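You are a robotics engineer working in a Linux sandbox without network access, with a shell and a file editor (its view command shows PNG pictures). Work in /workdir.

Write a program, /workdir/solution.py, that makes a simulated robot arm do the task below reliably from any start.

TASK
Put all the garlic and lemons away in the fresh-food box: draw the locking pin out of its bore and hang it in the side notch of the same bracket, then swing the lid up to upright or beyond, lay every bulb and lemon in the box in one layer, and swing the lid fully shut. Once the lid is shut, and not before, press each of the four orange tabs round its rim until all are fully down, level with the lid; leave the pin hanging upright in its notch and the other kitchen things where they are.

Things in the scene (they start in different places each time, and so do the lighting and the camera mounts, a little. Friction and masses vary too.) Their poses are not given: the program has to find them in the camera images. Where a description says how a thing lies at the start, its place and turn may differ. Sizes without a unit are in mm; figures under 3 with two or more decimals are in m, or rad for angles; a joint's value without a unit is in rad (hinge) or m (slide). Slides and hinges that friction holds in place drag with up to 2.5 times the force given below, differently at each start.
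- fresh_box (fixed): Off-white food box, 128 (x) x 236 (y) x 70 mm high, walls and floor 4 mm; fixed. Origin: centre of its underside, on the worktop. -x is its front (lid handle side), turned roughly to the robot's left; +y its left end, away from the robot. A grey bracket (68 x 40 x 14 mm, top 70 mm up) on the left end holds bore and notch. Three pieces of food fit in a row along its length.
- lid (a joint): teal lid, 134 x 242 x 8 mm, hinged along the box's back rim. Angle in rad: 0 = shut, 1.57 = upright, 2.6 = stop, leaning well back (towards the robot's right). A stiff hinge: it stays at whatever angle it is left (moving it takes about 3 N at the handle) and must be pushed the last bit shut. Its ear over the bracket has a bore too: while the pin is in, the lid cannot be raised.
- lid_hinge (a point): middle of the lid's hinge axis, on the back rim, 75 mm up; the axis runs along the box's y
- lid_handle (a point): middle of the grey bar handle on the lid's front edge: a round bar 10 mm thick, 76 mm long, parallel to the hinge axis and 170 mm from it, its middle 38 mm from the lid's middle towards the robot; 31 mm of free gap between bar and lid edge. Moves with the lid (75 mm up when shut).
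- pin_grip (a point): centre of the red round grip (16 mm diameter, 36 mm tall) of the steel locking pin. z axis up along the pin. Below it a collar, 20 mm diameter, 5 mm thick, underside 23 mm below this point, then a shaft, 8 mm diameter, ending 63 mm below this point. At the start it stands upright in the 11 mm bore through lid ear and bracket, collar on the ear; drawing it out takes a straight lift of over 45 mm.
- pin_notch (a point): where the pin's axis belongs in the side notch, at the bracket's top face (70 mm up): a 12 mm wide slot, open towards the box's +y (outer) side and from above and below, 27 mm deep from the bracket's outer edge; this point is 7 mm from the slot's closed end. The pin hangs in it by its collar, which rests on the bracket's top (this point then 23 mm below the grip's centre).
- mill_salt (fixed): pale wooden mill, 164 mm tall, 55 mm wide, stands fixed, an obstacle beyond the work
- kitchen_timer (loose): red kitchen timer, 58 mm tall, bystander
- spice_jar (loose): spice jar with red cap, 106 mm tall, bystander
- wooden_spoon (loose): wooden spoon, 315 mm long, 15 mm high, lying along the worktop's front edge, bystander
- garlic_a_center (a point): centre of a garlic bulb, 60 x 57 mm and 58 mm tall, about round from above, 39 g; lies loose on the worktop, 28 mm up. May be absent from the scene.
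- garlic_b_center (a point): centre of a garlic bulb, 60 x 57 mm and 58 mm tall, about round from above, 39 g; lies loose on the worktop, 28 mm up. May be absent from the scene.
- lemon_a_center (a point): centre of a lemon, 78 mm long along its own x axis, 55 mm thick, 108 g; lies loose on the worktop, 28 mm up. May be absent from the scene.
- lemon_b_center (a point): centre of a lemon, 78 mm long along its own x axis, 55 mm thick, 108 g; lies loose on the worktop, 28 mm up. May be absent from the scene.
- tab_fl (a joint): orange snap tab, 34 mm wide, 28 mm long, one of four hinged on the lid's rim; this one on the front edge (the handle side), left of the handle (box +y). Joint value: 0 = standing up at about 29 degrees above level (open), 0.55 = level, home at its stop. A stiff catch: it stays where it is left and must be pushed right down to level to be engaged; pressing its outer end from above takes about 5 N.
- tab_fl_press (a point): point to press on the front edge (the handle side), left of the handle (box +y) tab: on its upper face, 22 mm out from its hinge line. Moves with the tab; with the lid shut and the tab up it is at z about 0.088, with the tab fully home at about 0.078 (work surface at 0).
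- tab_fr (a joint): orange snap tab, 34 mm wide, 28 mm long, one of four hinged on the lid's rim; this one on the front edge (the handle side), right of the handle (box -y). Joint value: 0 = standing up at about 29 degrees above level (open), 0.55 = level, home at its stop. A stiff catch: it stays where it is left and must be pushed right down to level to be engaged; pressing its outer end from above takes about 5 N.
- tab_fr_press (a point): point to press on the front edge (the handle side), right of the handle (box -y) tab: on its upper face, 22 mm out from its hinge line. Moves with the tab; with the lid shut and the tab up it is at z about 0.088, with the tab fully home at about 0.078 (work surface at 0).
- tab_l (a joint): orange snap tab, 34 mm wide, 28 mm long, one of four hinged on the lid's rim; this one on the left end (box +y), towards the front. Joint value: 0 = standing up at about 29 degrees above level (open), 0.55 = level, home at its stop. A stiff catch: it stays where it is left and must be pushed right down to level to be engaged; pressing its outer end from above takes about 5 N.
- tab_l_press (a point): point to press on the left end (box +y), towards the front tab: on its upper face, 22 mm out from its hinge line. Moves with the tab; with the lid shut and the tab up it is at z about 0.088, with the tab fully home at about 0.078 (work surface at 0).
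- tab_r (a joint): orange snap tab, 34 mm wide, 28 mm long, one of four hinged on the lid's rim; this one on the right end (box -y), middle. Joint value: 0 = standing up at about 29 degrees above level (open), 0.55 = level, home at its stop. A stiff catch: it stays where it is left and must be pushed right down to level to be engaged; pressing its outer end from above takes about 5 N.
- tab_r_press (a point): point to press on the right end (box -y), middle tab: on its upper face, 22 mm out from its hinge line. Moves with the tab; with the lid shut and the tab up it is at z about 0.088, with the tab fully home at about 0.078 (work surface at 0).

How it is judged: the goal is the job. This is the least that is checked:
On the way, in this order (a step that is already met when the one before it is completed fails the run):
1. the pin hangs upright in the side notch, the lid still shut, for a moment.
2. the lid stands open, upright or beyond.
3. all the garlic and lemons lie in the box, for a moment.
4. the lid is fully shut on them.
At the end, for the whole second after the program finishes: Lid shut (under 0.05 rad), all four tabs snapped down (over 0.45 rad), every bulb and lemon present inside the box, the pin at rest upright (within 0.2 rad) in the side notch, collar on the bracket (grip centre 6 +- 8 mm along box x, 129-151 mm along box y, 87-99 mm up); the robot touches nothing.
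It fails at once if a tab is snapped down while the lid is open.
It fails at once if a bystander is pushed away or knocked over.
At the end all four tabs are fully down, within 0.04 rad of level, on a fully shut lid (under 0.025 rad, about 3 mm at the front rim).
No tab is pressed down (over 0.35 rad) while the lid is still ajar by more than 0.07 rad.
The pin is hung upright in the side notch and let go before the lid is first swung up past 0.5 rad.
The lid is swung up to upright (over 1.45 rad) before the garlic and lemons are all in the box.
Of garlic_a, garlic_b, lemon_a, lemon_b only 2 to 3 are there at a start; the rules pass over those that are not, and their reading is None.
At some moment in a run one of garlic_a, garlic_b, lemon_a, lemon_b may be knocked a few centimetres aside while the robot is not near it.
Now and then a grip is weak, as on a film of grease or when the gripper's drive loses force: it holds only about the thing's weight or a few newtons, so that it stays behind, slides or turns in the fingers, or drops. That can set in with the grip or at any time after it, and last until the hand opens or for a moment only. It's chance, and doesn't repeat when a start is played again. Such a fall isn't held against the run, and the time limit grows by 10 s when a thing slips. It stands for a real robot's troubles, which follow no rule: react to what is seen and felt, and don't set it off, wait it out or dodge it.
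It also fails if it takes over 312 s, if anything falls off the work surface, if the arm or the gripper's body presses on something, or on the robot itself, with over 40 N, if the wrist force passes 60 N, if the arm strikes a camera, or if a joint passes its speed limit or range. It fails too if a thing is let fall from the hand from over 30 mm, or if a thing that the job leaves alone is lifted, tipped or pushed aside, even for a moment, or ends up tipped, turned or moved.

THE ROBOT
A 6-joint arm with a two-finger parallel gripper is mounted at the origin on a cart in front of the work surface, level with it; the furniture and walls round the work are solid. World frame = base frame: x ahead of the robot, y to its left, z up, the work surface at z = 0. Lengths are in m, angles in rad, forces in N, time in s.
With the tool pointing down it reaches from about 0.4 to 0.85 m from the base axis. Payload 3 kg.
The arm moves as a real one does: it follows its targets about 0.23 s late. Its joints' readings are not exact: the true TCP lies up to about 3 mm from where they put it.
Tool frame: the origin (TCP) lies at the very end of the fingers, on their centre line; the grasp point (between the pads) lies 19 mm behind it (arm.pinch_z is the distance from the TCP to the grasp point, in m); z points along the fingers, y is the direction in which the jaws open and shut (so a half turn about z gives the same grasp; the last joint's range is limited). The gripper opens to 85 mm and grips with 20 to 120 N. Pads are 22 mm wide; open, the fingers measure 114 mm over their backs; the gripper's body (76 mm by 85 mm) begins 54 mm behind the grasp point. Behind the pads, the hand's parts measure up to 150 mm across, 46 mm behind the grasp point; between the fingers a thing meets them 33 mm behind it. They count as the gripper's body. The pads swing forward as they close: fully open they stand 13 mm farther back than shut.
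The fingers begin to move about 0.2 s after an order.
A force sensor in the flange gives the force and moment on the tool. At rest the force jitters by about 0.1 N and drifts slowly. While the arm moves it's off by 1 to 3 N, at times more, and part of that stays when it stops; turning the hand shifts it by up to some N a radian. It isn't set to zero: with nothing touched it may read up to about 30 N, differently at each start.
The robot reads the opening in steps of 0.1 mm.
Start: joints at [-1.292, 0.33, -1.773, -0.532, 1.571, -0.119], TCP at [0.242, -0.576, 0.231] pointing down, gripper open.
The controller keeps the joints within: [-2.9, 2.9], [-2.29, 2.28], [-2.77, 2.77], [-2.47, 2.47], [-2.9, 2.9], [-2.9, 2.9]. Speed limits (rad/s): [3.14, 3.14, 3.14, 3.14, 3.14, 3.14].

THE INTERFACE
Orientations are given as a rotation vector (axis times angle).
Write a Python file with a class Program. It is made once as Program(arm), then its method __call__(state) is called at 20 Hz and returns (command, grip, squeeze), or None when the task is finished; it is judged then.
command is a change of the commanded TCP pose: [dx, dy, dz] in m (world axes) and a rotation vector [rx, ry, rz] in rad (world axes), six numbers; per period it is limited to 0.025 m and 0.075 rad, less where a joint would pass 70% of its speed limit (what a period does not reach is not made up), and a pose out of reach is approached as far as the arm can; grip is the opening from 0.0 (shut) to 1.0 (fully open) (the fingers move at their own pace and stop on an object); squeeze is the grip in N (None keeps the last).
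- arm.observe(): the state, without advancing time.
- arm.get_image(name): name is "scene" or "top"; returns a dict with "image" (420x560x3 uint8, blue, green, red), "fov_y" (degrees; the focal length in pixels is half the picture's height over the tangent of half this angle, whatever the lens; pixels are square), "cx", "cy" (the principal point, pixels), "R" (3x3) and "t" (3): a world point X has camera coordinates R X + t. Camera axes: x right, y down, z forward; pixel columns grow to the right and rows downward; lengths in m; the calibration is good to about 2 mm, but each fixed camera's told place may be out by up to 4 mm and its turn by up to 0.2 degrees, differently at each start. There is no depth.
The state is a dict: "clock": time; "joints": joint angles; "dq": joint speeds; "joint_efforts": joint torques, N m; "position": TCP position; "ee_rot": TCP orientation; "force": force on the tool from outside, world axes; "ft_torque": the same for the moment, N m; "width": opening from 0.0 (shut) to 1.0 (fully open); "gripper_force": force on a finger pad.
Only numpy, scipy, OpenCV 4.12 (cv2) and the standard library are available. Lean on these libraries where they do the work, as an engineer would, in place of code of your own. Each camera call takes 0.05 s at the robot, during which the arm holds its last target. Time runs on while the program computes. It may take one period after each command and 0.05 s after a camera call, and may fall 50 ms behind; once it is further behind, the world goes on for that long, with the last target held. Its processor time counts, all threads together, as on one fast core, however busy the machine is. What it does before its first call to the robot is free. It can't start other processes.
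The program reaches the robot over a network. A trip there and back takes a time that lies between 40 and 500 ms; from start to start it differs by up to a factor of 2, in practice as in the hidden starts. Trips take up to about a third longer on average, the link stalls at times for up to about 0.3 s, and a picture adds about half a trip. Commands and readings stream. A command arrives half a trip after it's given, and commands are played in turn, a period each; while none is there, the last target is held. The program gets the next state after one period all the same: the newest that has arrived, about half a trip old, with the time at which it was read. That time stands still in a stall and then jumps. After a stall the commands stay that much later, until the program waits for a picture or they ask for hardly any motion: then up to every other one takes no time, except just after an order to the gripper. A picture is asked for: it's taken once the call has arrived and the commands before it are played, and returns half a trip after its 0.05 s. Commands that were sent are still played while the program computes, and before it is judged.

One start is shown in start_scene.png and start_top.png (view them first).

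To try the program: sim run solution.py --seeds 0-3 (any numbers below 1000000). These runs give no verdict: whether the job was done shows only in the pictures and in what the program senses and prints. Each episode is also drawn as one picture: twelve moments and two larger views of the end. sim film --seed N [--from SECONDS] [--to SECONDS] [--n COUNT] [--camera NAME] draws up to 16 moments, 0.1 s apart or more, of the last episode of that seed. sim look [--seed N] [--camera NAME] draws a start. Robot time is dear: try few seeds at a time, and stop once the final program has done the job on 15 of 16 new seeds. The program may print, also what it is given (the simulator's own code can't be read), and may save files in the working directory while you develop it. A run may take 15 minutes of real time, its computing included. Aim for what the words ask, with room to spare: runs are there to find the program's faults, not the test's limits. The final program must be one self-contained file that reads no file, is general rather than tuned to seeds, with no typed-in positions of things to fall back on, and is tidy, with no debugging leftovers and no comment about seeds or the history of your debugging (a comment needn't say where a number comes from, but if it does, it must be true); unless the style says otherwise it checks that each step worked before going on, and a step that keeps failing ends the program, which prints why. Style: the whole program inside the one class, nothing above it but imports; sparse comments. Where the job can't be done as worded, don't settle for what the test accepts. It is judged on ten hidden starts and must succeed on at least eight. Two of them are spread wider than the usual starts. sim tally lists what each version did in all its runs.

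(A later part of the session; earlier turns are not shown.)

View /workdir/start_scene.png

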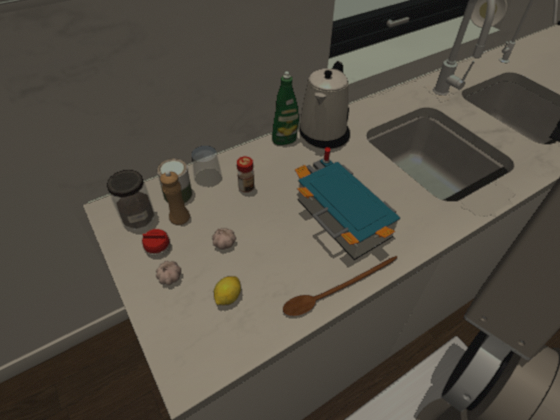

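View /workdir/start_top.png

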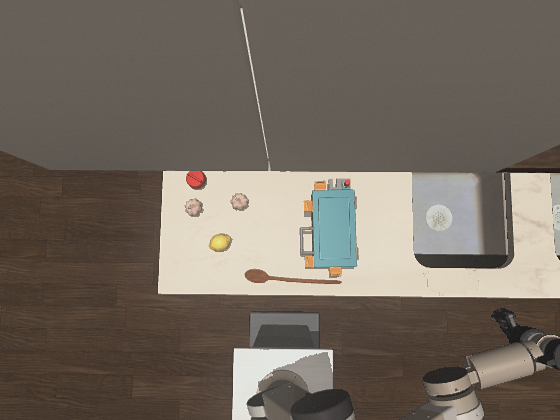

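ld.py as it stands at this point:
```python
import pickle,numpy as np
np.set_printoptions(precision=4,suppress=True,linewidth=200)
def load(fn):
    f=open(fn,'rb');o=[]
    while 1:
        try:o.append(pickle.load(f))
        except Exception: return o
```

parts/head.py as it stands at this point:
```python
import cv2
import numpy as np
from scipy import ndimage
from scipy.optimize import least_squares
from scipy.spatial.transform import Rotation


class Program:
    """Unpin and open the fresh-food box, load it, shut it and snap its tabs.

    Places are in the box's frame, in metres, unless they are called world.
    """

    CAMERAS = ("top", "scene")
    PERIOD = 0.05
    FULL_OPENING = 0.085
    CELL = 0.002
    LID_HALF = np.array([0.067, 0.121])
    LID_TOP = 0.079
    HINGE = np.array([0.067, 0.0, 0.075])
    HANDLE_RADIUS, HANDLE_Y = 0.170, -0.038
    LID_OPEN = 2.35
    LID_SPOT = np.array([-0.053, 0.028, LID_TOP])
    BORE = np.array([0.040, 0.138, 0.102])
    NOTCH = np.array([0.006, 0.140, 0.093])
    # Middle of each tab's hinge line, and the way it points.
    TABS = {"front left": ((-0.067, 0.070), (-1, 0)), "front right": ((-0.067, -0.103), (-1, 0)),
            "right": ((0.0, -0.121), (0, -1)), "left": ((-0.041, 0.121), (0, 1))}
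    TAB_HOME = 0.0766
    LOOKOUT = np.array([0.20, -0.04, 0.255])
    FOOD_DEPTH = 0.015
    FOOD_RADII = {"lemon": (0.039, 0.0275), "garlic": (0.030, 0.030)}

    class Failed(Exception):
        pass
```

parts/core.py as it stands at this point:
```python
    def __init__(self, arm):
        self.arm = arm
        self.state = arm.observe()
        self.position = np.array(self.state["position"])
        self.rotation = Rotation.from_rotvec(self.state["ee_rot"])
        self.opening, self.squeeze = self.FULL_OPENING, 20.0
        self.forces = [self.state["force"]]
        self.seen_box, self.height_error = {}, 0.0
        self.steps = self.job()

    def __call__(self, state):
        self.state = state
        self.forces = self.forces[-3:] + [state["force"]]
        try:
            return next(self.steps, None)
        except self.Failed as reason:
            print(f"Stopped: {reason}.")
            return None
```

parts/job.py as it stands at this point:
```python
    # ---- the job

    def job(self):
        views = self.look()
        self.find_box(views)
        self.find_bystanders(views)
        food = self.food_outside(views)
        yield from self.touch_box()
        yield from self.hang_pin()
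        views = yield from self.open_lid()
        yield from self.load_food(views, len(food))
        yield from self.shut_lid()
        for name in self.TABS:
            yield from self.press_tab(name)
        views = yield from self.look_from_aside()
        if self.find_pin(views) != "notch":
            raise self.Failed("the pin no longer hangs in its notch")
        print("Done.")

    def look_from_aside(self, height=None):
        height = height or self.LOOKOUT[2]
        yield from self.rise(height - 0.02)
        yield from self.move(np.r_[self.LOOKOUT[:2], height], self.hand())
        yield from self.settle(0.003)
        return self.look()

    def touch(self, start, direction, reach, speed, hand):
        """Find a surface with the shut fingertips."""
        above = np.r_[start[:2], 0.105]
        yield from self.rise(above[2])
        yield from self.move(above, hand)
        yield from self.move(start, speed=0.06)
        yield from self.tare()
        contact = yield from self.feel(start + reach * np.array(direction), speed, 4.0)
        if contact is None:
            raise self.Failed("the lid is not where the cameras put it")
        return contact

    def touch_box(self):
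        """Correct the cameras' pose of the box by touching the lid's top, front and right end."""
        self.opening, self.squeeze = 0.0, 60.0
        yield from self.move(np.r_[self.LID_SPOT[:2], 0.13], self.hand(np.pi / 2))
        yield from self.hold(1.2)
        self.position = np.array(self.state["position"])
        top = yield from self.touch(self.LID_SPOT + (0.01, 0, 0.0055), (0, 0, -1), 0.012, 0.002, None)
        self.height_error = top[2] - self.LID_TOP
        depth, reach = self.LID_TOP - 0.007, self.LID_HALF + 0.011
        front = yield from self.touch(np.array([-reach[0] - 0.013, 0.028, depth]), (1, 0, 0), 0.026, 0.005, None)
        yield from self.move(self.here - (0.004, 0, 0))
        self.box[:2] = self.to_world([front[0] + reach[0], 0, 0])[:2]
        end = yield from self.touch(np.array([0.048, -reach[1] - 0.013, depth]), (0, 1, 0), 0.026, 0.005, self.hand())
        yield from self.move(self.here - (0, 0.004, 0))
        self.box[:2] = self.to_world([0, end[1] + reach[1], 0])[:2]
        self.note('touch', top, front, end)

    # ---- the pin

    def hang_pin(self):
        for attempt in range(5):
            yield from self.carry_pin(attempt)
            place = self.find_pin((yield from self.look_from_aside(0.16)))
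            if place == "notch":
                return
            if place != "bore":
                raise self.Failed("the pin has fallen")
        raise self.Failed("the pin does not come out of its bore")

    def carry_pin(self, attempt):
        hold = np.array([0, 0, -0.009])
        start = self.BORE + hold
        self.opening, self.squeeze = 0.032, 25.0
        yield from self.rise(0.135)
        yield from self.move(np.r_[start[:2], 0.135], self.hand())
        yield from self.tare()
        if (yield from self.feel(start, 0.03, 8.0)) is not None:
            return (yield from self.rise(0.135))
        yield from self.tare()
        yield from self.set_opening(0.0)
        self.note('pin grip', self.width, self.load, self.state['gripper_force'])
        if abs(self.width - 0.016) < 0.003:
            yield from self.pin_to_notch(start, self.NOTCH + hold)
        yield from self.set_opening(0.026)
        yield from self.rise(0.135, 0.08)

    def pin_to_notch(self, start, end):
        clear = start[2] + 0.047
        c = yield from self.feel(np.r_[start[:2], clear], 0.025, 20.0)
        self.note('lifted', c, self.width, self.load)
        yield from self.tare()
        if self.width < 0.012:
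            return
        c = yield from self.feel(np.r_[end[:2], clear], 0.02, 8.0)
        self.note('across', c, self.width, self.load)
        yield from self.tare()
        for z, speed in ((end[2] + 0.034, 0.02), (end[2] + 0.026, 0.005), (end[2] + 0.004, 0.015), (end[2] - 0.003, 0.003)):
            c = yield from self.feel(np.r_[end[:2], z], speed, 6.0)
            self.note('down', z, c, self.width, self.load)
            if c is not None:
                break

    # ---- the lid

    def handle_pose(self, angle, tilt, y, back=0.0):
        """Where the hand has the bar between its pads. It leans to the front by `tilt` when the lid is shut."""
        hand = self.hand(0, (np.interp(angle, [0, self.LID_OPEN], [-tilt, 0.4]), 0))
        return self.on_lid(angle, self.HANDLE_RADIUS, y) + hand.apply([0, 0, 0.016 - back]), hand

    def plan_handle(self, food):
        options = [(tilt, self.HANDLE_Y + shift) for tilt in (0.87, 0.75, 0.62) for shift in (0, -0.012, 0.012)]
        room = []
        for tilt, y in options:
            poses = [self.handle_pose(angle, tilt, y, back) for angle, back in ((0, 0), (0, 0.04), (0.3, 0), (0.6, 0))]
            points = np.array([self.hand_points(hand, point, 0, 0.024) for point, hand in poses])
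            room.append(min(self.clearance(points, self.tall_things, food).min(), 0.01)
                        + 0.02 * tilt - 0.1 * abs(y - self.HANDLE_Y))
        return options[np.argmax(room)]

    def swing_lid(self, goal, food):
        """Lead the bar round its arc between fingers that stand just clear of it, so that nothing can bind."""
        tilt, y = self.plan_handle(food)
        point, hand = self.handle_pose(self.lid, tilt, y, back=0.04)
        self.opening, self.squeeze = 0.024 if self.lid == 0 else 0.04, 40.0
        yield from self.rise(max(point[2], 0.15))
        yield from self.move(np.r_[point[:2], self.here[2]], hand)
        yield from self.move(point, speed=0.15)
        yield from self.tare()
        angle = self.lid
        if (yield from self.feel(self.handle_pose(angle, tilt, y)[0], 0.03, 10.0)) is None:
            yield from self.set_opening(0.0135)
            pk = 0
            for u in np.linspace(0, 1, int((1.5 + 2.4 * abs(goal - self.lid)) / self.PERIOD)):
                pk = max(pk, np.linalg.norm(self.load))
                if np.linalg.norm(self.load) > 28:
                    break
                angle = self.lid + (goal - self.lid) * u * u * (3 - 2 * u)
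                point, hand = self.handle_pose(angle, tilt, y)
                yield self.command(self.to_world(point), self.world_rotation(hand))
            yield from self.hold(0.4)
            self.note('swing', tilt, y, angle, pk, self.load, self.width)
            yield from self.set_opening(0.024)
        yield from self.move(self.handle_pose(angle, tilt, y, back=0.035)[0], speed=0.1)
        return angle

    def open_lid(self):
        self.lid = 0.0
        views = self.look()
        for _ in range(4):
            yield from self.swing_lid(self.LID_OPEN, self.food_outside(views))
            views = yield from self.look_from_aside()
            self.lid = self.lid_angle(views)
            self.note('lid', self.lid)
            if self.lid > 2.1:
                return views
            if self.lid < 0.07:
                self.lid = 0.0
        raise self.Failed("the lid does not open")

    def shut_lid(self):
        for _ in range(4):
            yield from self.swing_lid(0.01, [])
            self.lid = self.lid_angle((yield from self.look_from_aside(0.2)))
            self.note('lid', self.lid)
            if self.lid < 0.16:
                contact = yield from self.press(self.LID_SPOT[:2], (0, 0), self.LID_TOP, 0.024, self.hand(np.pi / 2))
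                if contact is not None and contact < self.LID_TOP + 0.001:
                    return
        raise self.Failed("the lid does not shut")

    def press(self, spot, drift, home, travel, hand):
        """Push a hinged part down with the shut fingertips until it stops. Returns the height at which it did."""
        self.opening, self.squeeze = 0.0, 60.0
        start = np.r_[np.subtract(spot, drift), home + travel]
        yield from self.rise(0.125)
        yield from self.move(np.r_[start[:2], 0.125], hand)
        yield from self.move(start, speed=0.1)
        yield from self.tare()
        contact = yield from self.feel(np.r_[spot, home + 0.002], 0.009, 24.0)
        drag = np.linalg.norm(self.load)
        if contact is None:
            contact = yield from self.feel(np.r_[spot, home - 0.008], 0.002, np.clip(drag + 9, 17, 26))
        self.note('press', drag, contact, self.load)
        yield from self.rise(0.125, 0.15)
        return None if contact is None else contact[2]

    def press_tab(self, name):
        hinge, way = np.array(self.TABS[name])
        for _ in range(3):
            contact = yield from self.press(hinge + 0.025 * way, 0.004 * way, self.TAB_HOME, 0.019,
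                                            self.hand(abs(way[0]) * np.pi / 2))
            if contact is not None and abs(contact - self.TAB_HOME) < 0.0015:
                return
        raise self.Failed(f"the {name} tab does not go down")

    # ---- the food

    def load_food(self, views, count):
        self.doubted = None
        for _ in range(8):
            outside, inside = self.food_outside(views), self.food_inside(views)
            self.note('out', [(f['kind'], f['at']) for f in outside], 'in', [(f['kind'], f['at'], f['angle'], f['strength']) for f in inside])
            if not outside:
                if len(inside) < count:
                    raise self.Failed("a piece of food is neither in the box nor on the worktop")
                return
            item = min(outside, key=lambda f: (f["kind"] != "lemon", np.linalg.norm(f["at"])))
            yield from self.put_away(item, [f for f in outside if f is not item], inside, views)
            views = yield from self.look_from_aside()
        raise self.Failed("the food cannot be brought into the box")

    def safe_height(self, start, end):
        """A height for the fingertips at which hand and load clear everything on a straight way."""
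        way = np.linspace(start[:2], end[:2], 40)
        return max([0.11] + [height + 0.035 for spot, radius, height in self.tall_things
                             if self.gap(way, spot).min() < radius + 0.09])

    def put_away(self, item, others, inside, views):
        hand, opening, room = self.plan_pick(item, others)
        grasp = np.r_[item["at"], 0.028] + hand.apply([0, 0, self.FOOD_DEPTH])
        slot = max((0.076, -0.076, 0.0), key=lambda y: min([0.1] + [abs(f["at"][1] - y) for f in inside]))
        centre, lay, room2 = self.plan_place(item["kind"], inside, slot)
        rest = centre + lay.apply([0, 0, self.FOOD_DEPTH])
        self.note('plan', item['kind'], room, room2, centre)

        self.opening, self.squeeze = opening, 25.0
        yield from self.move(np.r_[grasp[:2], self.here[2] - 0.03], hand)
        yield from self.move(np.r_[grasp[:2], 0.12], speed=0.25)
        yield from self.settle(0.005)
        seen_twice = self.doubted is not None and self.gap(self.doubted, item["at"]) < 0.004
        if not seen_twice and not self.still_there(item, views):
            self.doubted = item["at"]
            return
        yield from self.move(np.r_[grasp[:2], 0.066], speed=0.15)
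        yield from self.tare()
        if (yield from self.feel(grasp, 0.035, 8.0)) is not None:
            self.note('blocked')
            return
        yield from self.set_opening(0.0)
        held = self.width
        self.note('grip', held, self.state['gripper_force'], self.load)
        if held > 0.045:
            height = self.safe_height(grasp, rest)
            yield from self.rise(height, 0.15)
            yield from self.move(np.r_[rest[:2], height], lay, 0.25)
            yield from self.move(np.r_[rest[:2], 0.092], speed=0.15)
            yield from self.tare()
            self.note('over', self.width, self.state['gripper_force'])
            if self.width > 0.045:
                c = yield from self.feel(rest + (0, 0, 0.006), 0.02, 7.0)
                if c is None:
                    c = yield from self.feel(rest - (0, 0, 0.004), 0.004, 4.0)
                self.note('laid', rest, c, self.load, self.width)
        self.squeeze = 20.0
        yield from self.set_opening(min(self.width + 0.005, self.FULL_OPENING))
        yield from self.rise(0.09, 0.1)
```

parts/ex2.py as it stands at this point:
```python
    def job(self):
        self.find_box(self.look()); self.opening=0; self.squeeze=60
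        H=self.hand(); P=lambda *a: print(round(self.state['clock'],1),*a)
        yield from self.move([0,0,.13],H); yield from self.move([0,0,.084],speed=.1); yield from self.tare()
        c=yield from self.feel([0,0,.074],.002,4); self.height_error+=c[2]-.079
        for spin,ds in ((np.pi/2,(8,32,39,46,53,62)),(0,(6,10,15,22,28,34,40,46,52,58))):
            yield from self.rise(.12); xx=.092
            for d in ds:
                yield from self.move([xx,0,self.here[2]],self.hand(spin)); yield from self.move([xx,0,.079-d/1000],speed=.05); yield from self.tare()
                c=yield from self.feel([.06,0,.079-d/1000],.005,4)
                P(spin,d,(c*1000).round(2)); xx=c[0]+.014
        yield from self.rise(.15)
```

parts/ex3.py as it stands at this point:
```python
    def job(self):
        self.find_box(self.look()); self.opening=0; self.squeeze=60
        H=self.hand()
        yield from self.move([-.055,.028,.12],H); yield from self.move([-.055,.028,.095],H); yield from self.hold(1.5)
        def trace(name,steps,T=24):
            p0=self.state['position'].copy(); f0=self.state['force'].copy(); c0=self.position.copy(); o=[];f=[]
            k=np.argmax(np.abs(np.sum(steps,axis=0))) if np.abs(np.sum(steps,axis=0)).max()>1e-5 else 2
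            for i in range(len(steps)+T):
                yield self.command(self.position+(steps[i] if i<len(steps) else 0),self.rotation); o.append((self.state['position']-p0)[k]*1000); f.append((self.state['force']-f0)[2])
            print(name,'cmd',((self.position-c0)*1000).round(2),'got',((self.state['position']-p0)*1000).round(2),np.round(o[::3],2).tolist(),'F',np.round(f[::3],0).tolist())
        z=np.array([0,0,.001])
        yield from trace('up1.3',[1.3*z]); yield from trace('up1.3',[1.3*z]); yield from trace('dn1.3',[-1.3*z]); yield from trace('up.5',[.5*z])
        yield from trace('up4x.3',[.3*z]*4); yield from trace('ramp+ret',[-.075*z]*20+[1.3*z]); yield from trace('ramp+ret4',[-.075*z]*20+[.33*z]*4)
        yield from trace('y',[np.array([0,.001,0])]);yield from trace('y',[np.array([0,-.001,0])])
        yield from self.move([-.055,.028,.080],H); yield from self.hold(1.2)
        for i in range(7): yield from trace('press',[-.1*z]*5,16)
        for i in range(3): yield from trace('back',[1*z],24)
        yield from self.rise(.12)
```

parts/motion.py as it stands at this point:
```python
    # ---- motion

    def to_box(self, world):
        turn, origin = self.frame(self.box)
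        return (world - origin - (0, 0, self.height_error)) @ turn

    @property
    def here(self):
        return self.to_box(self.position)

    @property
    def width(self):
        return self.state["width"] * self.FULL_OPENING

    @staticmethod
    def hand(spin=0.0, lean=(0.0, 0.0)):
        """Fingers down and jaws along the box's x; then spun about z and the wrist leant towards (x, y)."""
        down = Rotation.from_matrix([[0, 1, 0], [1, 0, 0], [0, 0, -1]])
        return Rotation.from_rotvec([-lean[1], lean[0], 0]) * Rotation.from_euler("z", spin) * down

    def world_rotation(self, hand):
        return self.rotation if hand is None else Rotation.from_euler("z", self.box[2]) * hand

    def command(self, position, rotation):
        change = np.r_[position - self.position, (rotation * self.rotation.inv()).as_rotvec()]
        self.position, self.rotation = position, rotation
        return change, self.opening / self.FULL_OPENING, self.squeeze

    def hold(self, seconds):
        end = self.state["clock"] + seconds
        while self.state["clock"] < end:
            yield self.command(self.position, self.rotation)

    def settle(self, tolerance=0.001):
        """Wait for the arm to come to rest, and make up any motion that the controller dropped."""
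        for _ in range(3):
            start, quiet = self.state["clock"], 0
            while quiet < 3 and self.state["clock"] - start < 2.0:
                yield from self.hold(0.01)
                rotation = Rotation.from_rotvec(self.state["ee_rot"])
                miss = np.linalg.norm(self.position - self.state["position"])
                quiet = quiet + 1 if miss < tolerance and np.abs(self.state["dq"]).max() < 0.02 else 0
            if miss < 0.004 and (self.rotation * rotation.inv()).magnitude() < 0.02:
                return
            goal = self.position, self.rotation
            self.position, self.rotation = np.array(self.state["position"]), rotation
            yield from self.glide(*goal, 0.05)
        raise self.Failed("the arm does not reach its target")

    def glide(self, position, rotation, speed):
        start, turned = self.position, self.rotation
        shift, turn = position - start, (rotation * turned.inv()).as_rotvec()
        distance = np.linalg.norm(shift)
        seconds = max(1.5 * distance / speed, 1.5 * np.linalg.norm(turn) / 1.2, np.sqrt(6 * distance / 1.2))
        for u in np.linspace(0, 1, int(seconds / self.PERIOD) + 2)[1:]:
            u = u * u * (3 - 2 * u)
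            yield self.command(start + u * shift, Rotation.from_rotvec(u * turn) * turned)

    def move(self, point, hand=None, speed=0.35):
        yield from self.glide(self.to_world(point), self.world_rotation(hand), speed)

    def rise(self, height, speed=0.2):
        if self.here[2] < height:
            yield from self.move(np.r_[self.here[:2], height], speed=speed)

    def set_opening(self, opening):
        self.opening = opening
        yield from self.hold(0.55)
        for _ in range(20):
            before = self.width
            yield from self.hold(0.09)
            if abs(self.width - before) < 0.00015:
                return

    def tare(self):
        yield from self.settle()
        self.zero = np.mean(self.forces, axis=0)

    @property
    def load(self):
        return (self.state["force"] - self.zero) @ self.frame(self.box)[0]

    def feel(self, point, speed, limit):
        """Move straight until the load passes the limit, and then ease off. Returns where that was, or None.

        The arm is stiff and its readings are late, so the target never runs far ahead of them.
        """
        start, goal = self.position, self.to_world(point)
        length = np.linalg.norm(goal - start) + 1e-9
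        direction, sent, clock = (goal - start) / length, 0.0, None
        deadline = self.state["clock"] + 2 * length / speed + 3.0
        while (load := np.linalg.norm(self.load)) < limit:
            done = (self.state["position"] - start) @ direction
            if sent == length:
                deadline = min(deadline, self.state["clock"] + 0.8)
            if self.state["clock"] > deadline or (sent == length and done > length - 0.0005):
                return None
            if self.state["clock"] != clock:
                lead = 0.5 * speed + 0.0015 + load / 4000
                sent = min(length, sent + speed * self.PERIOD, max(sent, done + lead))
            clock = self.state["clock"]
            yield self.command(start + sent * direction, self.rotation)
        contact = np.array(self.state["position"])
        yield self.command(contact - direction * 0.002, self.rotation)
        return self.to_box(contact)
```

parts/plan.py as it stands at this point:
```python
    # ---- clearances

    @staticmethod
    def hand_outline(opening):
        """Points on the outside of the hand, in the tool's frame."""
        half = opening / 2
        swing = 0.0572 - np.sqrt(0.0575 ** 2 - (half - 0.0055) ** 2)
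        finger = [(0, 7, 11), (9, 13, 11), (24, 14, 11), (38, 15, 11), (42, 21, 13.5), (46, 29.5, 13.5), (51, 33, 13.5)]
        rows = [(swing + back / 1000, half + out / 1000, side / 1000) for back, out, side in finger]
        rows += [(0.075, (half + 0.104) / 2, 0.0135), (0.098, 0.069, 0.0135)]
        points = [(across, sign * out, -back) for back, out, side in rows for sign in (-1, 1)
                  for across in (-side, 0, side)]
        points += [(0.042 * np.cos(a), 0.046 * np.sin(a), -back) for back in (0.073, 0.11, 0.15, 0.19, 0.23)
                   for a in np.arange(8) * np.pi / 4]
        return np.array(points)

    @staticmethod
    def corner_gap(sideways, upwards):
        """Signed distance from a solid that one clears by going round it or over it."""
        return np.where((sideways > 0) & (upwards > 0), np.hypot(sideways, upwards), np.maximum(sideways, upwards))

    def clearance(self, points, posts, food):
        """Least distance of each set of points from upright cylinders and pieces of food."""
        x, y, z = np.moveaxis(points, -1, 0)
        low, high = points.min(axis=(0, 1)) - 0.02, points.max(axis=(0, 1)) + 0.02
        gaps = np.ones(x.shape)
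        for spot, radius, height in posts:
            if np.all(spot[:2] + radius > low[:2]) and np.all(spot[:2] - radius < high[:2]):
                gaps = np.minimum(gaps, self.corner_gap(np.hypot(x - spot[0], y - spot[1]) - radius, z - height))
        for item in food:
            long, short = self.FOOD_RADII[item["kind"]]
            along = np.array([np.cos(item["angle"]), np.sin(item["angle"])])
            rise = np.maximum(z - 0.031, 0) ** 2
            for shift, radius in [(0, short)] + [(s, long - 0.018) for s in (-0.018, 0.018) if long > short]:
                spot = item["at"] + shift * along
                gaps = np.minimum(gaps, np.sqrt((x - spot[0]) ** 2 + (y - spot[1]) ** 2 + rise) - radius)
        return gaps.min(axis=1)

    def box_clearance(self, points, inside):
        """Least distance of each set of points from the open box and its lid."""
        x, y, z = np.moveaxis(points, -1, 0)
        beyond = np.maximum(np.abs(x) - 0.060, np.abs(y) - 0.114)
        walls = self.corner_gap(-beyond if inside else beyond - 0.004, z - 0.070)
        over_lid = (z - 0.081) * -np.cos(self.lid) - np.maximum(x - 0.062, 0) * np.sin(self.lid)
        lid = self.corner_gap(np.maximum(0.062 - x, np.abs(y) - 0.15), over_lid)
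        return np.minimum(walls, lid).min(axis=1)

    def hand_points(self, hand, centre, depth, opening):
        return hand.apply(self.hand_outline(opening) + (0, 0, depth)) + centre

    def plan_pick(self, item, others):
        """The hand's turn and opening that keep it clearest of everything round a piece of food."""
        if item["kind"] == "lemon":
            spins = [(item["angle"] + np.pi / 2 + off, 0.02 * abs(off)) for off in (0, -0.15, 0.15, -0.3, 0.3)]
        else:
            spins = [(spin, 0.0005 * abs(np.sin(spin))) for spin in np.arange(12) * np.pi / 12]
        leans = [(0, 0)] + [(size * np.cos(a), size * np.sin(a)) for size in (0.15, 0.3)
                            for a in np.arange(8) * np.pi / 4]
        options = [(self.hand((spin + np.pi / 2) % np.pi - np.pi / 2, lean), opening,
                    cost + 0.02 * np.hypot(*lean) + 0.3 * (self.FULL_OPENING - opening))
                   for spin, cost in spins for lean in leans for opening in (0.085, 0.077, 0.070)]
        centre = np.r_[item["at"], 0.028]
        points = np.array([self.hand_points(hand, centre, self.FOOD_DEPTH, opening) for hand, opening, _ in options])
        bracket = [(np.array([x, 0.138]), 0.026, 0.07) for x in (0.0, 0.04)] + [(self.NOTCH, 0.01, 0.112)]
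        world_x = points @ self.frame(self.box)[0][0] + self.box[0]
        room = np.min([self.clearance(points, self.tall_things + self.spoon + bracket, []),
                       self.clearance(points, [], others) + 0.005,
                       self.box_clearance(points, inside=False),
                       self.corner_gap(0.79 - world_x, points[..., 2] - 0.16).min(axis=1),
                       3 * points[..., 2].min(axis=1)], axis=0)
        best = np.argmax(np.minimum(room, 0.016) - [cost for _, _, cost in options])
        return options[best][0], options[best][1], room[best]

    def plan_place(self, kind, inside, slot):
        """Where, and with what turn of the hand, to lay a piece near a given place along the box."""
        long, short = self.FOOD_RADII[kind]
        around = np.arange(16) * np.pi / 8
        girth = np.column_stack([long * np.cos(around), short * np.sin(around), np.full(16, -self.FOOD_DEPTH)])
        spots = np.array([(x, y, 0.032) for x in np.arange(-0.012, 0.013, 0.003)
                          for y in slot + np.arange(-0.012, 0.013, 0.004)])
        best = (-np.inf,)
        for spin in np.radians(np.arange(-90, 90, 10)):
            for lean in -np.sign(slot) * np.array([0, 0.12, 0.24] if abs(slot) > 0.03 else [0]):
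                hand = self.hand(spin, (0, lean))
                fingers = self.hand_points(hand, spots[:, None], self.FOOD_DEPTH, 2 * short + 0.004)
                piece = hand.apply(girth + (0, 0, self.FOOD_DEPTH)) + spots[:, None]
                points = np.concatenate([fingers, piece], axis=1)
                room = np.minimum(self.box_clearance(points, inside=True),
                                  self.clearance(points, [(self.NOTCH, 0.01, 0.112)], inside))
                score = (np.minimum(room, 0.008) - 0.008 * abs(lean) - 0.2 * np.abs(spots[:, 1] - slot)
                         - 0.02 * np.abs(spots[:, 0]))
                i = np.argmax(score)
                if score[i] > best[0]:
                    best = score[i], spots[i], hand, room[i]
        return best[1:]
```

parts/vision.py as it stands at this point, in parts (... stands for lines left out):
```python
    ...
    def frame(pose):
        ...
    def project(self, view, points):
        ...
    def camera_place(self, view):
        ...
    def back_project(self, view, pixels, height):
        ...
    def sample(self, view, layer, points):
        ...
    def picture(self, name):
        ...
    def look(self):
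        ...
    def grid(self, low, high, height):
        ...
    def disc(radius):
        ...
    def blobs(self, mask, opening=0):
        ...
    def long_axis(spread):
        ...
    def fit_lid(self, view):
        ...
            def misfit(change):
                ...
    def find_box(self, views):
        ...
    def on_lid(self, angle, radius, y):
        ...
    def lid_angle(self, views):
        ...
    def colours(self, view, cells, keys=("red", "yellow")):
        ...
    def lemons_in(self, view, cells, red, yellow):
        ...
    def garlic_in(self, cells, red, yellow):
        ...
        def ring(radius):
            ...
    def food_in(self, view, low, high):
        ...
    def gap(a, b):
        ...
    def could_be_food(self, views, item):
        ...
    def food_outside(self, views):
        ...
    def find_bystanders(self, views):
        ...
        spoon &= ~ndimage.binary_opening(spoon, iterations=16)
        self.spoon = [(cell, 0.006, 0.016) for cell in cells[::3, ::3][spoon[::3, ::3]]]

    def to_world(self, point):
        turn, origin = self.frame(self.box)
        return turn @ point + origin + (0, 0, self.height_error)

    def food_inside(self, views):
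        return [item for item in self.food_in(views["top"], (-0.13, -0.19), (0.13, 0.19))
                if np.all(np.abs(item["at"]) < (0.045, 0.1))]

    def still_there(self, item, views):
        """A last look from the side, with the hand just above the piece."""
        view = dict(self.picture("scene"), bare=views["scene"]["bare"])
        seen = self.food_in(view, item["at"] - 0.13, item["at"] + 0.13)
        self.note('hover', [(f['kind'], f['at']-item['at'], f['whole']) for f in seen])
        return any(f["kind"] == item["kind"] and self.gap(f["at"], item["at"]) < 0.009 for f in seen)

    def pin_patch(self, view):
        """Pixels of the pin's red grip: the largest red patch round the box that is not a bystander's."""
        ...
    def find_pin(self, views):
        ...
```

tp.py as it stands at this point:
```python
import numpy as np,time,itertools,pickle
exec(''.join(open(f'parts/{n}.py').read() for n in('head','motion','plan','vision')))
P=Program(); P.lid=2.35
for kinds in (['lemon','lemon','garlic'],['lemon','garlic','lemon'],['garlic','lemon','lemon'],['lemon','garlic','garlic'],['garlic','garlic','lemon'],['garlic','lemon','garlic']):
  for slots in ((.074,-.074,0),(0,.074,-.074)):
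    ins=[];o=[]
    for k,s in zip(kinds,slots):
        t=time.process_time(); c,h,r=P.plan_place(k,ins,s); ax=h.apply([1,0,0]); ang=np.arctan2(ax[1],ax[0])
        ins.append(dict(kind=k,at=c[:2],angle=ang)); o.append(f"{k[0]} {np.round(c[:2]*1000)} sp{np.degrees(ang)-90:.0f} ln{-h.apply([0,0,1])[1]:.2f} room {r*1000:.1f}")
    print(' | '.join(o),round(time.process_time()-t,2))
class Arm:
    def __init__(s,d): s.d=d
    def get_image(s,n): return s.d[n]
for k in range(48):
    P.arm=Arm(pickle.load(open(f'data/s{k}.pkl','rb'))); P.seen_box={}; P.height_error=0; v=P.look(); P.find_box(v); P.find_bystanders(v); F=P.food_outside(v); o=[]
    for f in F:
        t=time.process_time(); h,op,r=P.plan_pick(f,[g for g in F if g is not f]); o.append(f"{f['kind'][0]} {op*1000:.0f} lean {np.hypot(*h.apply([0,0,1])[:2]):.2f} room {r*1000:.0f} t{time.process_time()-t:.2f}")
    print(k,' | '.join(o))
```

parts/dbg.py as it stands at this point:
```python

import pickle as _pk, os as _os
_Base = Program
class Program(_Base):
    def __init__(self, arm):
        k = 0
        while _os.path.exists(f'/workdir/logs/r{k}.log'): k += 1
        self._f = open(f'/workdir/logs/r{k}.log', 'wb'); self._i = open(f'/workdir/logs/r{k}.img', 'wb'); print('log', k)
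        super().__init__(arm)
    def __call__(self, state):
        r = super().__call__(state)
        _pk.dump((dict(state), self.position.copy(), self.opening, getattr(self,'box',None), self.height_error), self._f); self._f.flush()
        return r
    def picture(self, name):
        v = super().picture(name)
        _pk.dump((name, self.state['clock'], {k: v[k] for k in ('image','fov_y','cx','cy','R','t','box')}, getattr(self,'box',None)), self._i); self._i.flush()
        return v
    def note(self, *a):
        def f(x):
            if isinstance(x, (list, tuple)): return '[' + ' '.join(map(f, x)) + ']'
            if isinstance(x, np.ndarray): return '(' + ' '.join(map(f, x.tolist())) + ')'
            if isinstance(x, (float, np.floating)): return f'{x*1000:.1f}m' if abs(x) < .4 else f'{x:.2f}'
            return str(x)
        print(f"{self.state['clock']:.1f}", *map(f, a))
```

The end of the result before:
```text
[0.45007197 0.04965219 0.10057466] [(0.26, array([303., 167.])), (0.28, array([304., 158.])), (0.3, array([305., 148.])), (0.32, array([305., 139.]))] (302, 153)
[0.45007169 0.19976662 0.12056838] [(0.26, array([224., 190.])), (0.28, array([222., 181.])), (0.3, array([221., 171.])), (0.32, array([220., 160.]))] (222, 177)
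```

```bash
cd /workdir; cat > sub.py <<'E'
def sub(fn,a,b):
    fn=f'parts/{fn}.py'; s=open(fn).read(); assert s.count(a)==1,(fn,a,s.count(a)); open(fn,'w').write(s.replace(a,b))
def span(fn,a,b,new):
    fn=f'parts/{fn}.py'; s=open(fn).read(); i=s.index(a); j=s.index(b,i) if b else len(s); open(fn,'w').write(s[:i]+new+s[j:])
E
python3 - <<'E'
from sub import *
sub('head','-0.04, 0.255','-0.04, 0.26')
sub('head','    FOOD_DEPTH =','    SLOTS = (0.076, -0.076, 0.0)\n    FOOD_DEPTH =')
sub('core','self.seen_box, self.height_error = {}, 0.0','self.seen_box, self.height_error = {}, 0.0\n        self.held = self.doubted = None\n        self.lid = 0.0')
span('job','    def job','    def touch(','''    def job(self):
        views = self.look()
        self.find_box(views)
        self.find_bystanders(views)
        count = len(self.food_outside(views))
        yield from self.touch_box()
        views = yield from self.hang_pin()
        views = yield from self.open_lid(views)
        yield from self.load_food(views, count)
        yield from self.shut_lid()
        for name in self.TABS:
            yield from self.press_tab(name)
        if self.find_pin((yield from self.look_from_aside())) != "notch":
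            raise self.Failed("the pin no longer hangs in its notch")
        print("Done.")

    def look_from_aside(self, height=LOOKOUT[2]):
        yield from self.rise(height, 0.3)
        yield from self.move(np.r_[self.LOOKOUT[:2], height], self.hand())
        yield from self.settle(0.003)
        return self.look()

''')
sub('job','''        yield from self.hold(1.2)
''','''        yield from self.settle(0.0015)
        yield from self.hold(0.7)
''')
span('job','    def hang_pin','    # ---- the lid','''    def hang_pin(self):
        for _ in range(4):
            yield from self.carry_pin()
            views = yield from self.look_from_aside(0.15)
            place = self.find_pin(views)
            if place == "notch":
                return views
            if place != "bore":
                raise self.Failed("the pin has fallen and stands neither in its bore nor in the notch")
        raise self.Failed("the pin cannot be brought to the notch")

    def carry_pin(self):
        bore, notch = self.BORE - (0, 0, 0.010), self.NOTCH - (0, 0, 0.010)
        self.opening, self.squeeze = 0.032, 25.0
        yield from self.rise(0.135)
        yield from self.move(np.r_[bore[:2], 0.135], self.hand())
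        yield from self.tare()
        if (yield from self.feel(bore, 0.03, 8.0)) is None and (yield from self.grip(0.012, 0.019)):
            clear = bore[2] + 0.047
            yield from self.feel(np.r_[bore[:2], clear], 0.025, 20.0)
            if not (yield from self.seat_pin(notch, clear, [(0, 0), (0.0025, 0.003), (-0.0025, 0.003), (0, 0.007)])):
                yield from self.seat_pin(bore, clear, [(0, 0), (0.002, 0), (-0.002, 0)])
        yield from self.release(0.026)
        yield from self.rise(0.135, 0.08)

    def seat_pin(self, seat, clear, offsets):
        """Carry the pin over a hole and lower it on to its collar. Returns whether it went in."""
        for offset in offsets:
            over = np.r_[seat[:2] + offset, clear]
            if not self.holding:
                return False
            if self.here[2] < clear - 0.003:
                yield from self.rise(clear, 0.03)
            yield from self.tare()
            # A pin that has slid down in the fingers is still in the bore, so set off slowly.
            way = over - self.here
            first = self.here + way * min(1, 0.007 / (np.linalg.norm(way) + 1e-9))
            snag = yield from self.feel_along([(first, 0.005), (over, 0.02)], 4.5)
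            self.note('across', snag, self.width, self.load)
            if snag is not None:
                return False
            yield from self.tare()
            stages = [(0.044, 0.015), (0.035, 0.005), (0.004, 0.009), (-0.003, 0.003)]
            contact = yield from self.feel_along([(np.r_[over[:2], seat[2] + up], v) for up, v in stages], 6.0)
            self.note('seat', contact, self.width, self.load)
            if contact is None or contact[2] < seat[2] + 0.022:
                return True
        return False

''')
span('job','    def open_lid','        for _','    def open_lid(self, views):\n')
sub('job','self.look_from_aside(0.2)))','self.look_from_aside()))')
span('job','    def load_food',None,'''    def load_food(self, views, count):
        for _ in range(10):
            outside, inside = self.food_outside(views), self.food_inside(views)
            self.note('out', [(f['kind'], f['at']) for f in outside], 'in', [(f['kind'], f['at'], f['angle'], f['strength']) for f in inside])
            if outside:
                item = min(outside, key=lambda f: (f["kind"] != "lemon", np.linalg.norm(f["at"])))
                place, hand, room = self.plan_place(item["kind"], inside)
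                push = self.plan_push(inside) if room < -0.002 else None
                self.note('plan', item['kind'], room, place, push and push[:2])
                if push:
                    yield from self.push_food(*push)
                else:
                    yield from self.put_away(item, [f for f in outside if f is not item], place, hand, views)
            elif len(inside) >= count:
                return
            views = yield from self.look_from_aside()
        raise self.Failed("not all the food can be found and brought into the box")

    def put_away(self, item, others, place, place_hand, views):
        hand, opening, room = self.plan_pick(item, others)
        self.note('pick', room, opening, hand.apply([0,0,1.]))
        if room < 0.001:
            raise self.Failed(f"there is no room for the fingers round the {item['kind']}")
        centre = np.r_[item["at"], 0.028]
        if (yield from self.pick_food(item, centre + hand.apply([0, 0, self.FOOD_DEPTH]), hand, opening, views)):
            if self.width > 0.066:
                # Held by its tips, a lemon is too wide for the box: move it into the open first.
                yield from self.lay_food(self.plan_clearing(item, others, hand), hand)
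            elif not (yield from self.lay_food(place, place_hand)) and self.holding:
                yield from self.lay_food(centre, hand)
        yield from self.release(min(self.width + 0.005, self.FULL_OPENING))
        yield from self.rise(0.07, 0.1)

    def pick_food(self, item, grasp, hand, opening, views):
        self.opening, self.squeeze = opening, 25.0
        yield from self.move(np.r_[grasp[:2], self.here[2] - 0.02], hand)
        yield from self.move(np.r_[grasp[:2], 0.12], speed=0.25)
        yield from self.settle(0.005)
        seen_twice = self.doubted is not None and self.gap(self.doubted, item["at"]) < 0.004
        if not seen_twice and not self.still_there(item, views):
            self.doubted = item["at"]
            return False
        yield from self.move(np.r_[grasp[:2], 0.066], speed=0.15)
        yield from self.tare()
        return (yield from self.feel(grasp, 0.025, 7.0)) is None and (yield from self.grip(0.043, 0.083))

    def lay_food(self, centre, hand):
        """Carry the piece over a place and lower it until it touches. Returns whether it got down."""
        rest = centre + hand.apply([0, 0, self.FOOD_DEPTH])
        way = np.linspace(self.here[:2], rest[:2], 40)
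        height = max([0.105] + [top + 0.035 for spot, radius, top in self.tall_things
                                if self.gap(way, spot).min() < radius + 0.1])
        yield from self.rise(height, 0.15)
        yield from self.hold(0.3)
        if self.holding:
            yield from self.move(np.r_[rest[:2], height], hand, 0.25)
            yield from self.move(np.r_[rest[:2], 0.092], speed=0.15)
            yield from self.tare()
        self.note('over', self.width, self.state['gripper_force'])
        if not self.holding:
            return False
        contact = yield from self.feel_along([(rest + (0, 0, 0.007), 0.02), (rest - (0, 0, 0.004), 0.004)], 6.0)
        self.note('laid', rest, contact, self.load, self.width)
        return contact is None or contact[2] < rest[2] + 0.016

    def push_food(self, start, end):
        self.opening, self.squeeze = 0.0, 40.0
        yield from self.move(np.r_[start[:2], self.here[2] - 0.02], self.hand(np.pi / 2))
        yield from self.move(np.r_[start[:2], 0.085], speed=0.25)
        yield from self.tare()
        yield from self.feel_along([(start, 0.025), (end, 0.015)], 6.0)
        yield from self.move(self.here + 0.004 * np.sign(start - end) * (0, 1, 0))
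        yield from self.rise(0.07, 0.1)

''')
sub('motion','''    def tare(self):''','''    def grip(self, least, most):
        """Shut the fingers. Returns whether they firmly hold something of the expected width."""
        yield from self.tare()
        yield from self.set_opening(0.0)
        self.held = self.width if least < self.width < most and self.state["gripper_force"] > 8 else None
        self.note('grip', self.width, self.state['gripper_force'], self.load)
        yield from self.hold(0.1)
        return self.holding

    def release(self, opening):
        self.held, self.squeeze = None, 20.0
        yield from self.set_opening(opening)

    @property
    def holding(self):
        return self.held is not None and self.width > 0.72 * self.held

    def tare(self):''')
sub('motion','''        while (load := np.linalg.norm(self.load)) < limit:
''','''        while (load := np.linalg.norm(self.load)) < limit:
            if self.held and (not self.holding or self.width > self.held + 0.002):
                break
''')
sub('motion','''load passes the limit, and then ease off. Returns where that was, or None.''','''load passes the limit or the grip gives way. Returns where that was, or None.''')
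open('parts/motion.py','a').write('''    def feel_along(self, stages, limit):
        for point, speed in stages:
            if (contact := (yield from self.feel(point, speed, limit))) is not None:
                return contact

''')
sub('motion','''            yield self.command(start + u * shift, Rotation.from_rotvec(u * turn) * turned)''','''            point = start + u * shift
            point[:2] *= max(1, nearest / np.hypot(*point[:2]))
            yield self.command(point, Rotation.from_rotvec(u * turn) * turned)''')
sub('motion','''        distance = np.linalg.norm(shift)
''','''        distance = np.linalg.norm(shift)
        nearest = min(0.43, np.hypot(*start[:2]), np.hypot(*position[:2]))
''')
span('plan','    def plan_pick',None,'''    def worktop_clearance(self, points, food):
        """Least distance of each set of points from everything outside the box, the row along the wall included."""
        bracket = [(np.array([x, 0.138]), 0.026, 0.07) for x in (0.0, 0.04)] + [(self.NOTCH, 0.01, 0.112)]
        world_x = points @ self.frame(self.box)[0][0] + self.box[0]
        return np.min([self.clearance(points, self.tall_things + self.spoon + bracket, []),
                       self.clearance(points, [], food) + 0.008,
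                       self.box_clearance(points, inside=False),
                       self.corner_gap(0.80 - world_x, points[..., 2] - 0.16).min(axis=1),
                       3 * points[..., 2].min(axis=1)], axis=0)

    def plan_pick(self, item, others):
        """The hand's turn and opening that keep it clearest of everything round a piece of food."""
        openings = (0.085, 0.077, 0.070)
        if item["kind"] == "lemon":
            grips = [(item["angle"] + np.pi / 2 + off, opening, 0.02 * abs(off))
                     for off in (0, -0.15, 0.15, -0.3, 0.3) for opening in openings] + [(item["angle"], 0.085, 0.021)]
        else:
            grips = [(spin, opening, 0.0005 * np.sin(spin)) for spin in np.arange(12) * np.pi / 12 for opening in openings]
        leans = [(0, 0)] + [(size * np.cos(a), size * np.sin(a)) for size in (0.15, 0.3)
                            for a in np.arange(8) * np.pi / 4]
        centre = np.r_[item["at"], 0.028]
        options = [(self.hand((spin + np.pi / 2) % np.pi - np.pi / 2, lean), opening,
                    cost + 0.02 * np.hypot(*lean) + 0.3 * (self.FULL_OPENING - opening))
                   for spin, opening, cost in grips for lean in leans
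                   if lean == (0, 0) or 0.42 < np.hypot(*self.to_world(centre + np.r_[lean, 0] * 0.23)[:2]) < 0.84]
        points = np.array([self.hand_points(hand, centre, self.FOOD_DEPTH, opening) for hand, opening, _ in options])
        room = self.worktop_clearance(points, others)
        best = np.argmax(np.minimum(room, 0.016) - [cost for _, _, cost in options] - 0.02 * (room < 0.003))
        return options[best][0], options[best][1], room[best]

    def plan_clearing(self, item, others, hand):
        """A place near a hemmed-in piece with room all round it."""
        around = np.column_stack([np.cos(a := np.arange(16) * np.pi / 8), np.sin(a), np.zeros(16)])
        spots = np.r_[item["at"], 0.028] + np.vstack([0.04 * around, 0.07 * around])
        # Only towards the middle of the free worktop, never towards its edges.
        middle = (-0.25, 0)
        spots = spots[self.gap(spots, middle) < max(self.gap(item["at"], middle), 0.08)]
        rings = spots[:, None] + np.vstack([0.06 * around - (0, 0, 0.012), 0.03 * around - (0, 0, 0.018)])
        points = np.concatenate([rings, self.hand_points(hand, spots[:, None], self.FOOD_DEPTH, 0.085)], axis=1)
        return spots[np.argmax(self.worktop_clearance(points, others))]

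    def plan_place(self, kind, inside):
        """Where to lay a piece, with what turn of the hand, and the room it has there. The ends are filled first."""
        slots = sorted(self.SLOTS, key=lambda y: -min([0.07] + [abs(f["at"][1] - y) for f in inside]))
        plans = []
        for slot in slots + [0.038, -0.038]:
            plans.append(self.plan_slot(kind, inside, slot))
            if plans[-1][2] > 0.002:
                break
        return max(plans, key=lambda plan: plan[2])

    def plan_slot(self, kind, inside, slot):
        long, short = self.FOOD_RADII[kind]
        around = np.arange(16) * np.pi / 8
        girth = np.column_stack([long * np.cos(around), short * np.sin(around), np.zeros(16)])
        spots = np.array([(x, y, 0.032) for x in np.arange(-0.018, 0.019, 0.003)
                          for y in slot + np.arange(-0.016, 0.017, 0.004)])
        best = (-np.inf,)
        for spin in np.radians(np.arange(-90, 90, 10)):
            for lean in -np.sign(slot) * np.array([0, 0.12, 0.24] if slot else [0]):
                hand = self.hand(spin, (0, lean))
                fingers = self.hand_points(hand, spots[:, None], self.FOOD_DEPTH, 2 * short + 0.004)
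                points = np.concatenate([fingers, hand.apply(girth) + spots[:, None]], axis=1)
                # Loose food gives way; the box does not.
                walls = self.box_clearance(points, inside=True)
                room = np.minimum(walls, self.clearance(points, [(self.NOTCH, 0.01, 0.112)], inside) + 0.002)
                score = (np.minimum(room, 0.008) + 3 * np.minimum(walls - 0.003, 0) - 0.008 * abs(lean)
                         - 0.2 * np.abs(spots[:, 1] - slot) - 0.02 * np.abs(spots[:, 0]))
                i = np.argmax(score)
                if score[i] > best[0]:
                    best = score[i], spots[i], hand, room[i]
        return best[1:]

    def plan_push(self, inside):
        """Start and end of the fingertips' stroke that frees the longest stretch of the box, or None."""
        strokes = []
        for item in inside:
            x, y = item["at"]
            rest = [f["at"][1] for f in inside if f is not item]
            long, short = self.FOOD_RADII[item["kind"]]
            half = np.hypot(long * np.sin(item["angle"]), short * np.cos(item["angle"]))
            for way in (-1, 1):
                goal = way * min([0.112 - half] + [way * other - 0.034 - half for other in rest if way * (other - y) > 0])
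                start = np.array([np.clip(x, -0.035, 0.035), y - way * (half + 0.019), 0.028])
                points = self.hand_points(self.hand(np.pi / 2), start, 0, 0.0)[None]
                room = min(self.box_clearance(points, inside=True), self.clearance(points, [], inside) + 0.004)
                if way * (goal - y) > 0.008 and room > 0.002:
                    free = np.diff(np.sort([-0.146, 0.146, goal] + rest)).max()
                    strokes.append((free, start, np.array([start[0], goal - way * (half + 0.011), start[2]])))
        return max(strokes, key=lambda stroke: stroke[0])[1:] if strokes else None

''')
span('vision','    def food_inside','    def still_there','''    def food_inside(self, views):
        """Food in the open box, where it shows light on the dark floor."""
        top = views["top"]
        return [item for item in self.food_in(top, (-0.13, -0.19), (0.13, 0.19))
                if np.all(np.abs(item["at"]) < (0.045, 0.1))
                and self.colours(top, [np.r_[item["at"], 0.028]], ["light"])[0][0] > -1.0]

''')
E
cat > tv2.py <<'E'
import sys,numpy as np,cv2
from ld import *
exec(''.join(open(f'parts/{n}.py').read() for n in('head','motion','plan','vision')))
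Program.note=lambda *a:None
class Arm:
    def get_image(s,n): return s.d[n]
for k in map(int,sys.argv[1:]):
    I=load(f'logs/r{k}.img'); P=Program(); P.arm=Arm(); P.height_error=0; P.lid=2.35
    for i,(n,t,v,b) in enumerate(I):
        if n=='top' and b is not None:
            P.arm.d={'top':v,'scene':I[i+1][2]}; P.seen_box={'top':v['box'],'scene':I[i+1][2]['box']}; P.box=b; V=P.look()
            if P.lid_angle(V)<2: continue
            F=[f for f in P.food_in(V['top'],(-.13,-.19),(.13,.19)) if np.all(np.abs(f['at'])<(.045,.1))]
            print(k,round(t),'floor',P.colours(V['top'],[[.045,.035,.03]],['light'])[0].round(2),[(f['kind'][0],round(float(f['strength']),3),round(float(P.colours(V['top'],[np.r_[f['at'],.028]],['light'])[0][0]),2)) for f in F])
E
python3 tv2.py 4 5 6 7 8
```

```text
4 60 floor [-1.4] []
4 80 floor [-1.43] [('l', 0.538, 0.07)]
4 103 floor [-1.44] [('l', 0.537, 0.07), ('l', 0.535, 0.08)]
4 126 floor [-1.41] [('l', 0.536, 0.07), ('l', 0.537, 0.08), ('g', 0.095, -0.3)]
5 61 floor [-1.64] []
5 85 floor [-1.63] [('l', 0.547, 0.02)]
5 110 floor [-1.6] [('l', 0.547, 0.02), ('g', 0.076, -0.37)]
5 134 floor [-1.61] [('l', 0.545, 0.02), ('g', 0.073, -0.36), ('g', 0.069, -0.38)]
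6 62 floor [-1.46] []
6 82 floor [-1.45] [('l', 0.517, 0.1)]
6 103 floor [-1.47] [('l', 0.516, 0.1), ('g', 0.081, -0.38)]
6 125 floor [-1.46] [('l', 0.518, 0.1), ('g', 0.081, -0.28), ('g', 0.08, -0.39)]
7 60 floor [-1.54] []
7 85 floor [-1.56] [('l', 0.579, -0.0)]
7 108 floor [-1.56] [('l', 0.58, -0.0), ('g', 0.096, -0.38)]
8 62 floor [-1.48] []
8 83 floor [-1.52] [('l', 0.587, -0.0)]
8 104 floor [-1.48] [('l', 0.588, -0.0), ('g', 0.061, -0.28), ('g', 0.03, -1.52)]
```

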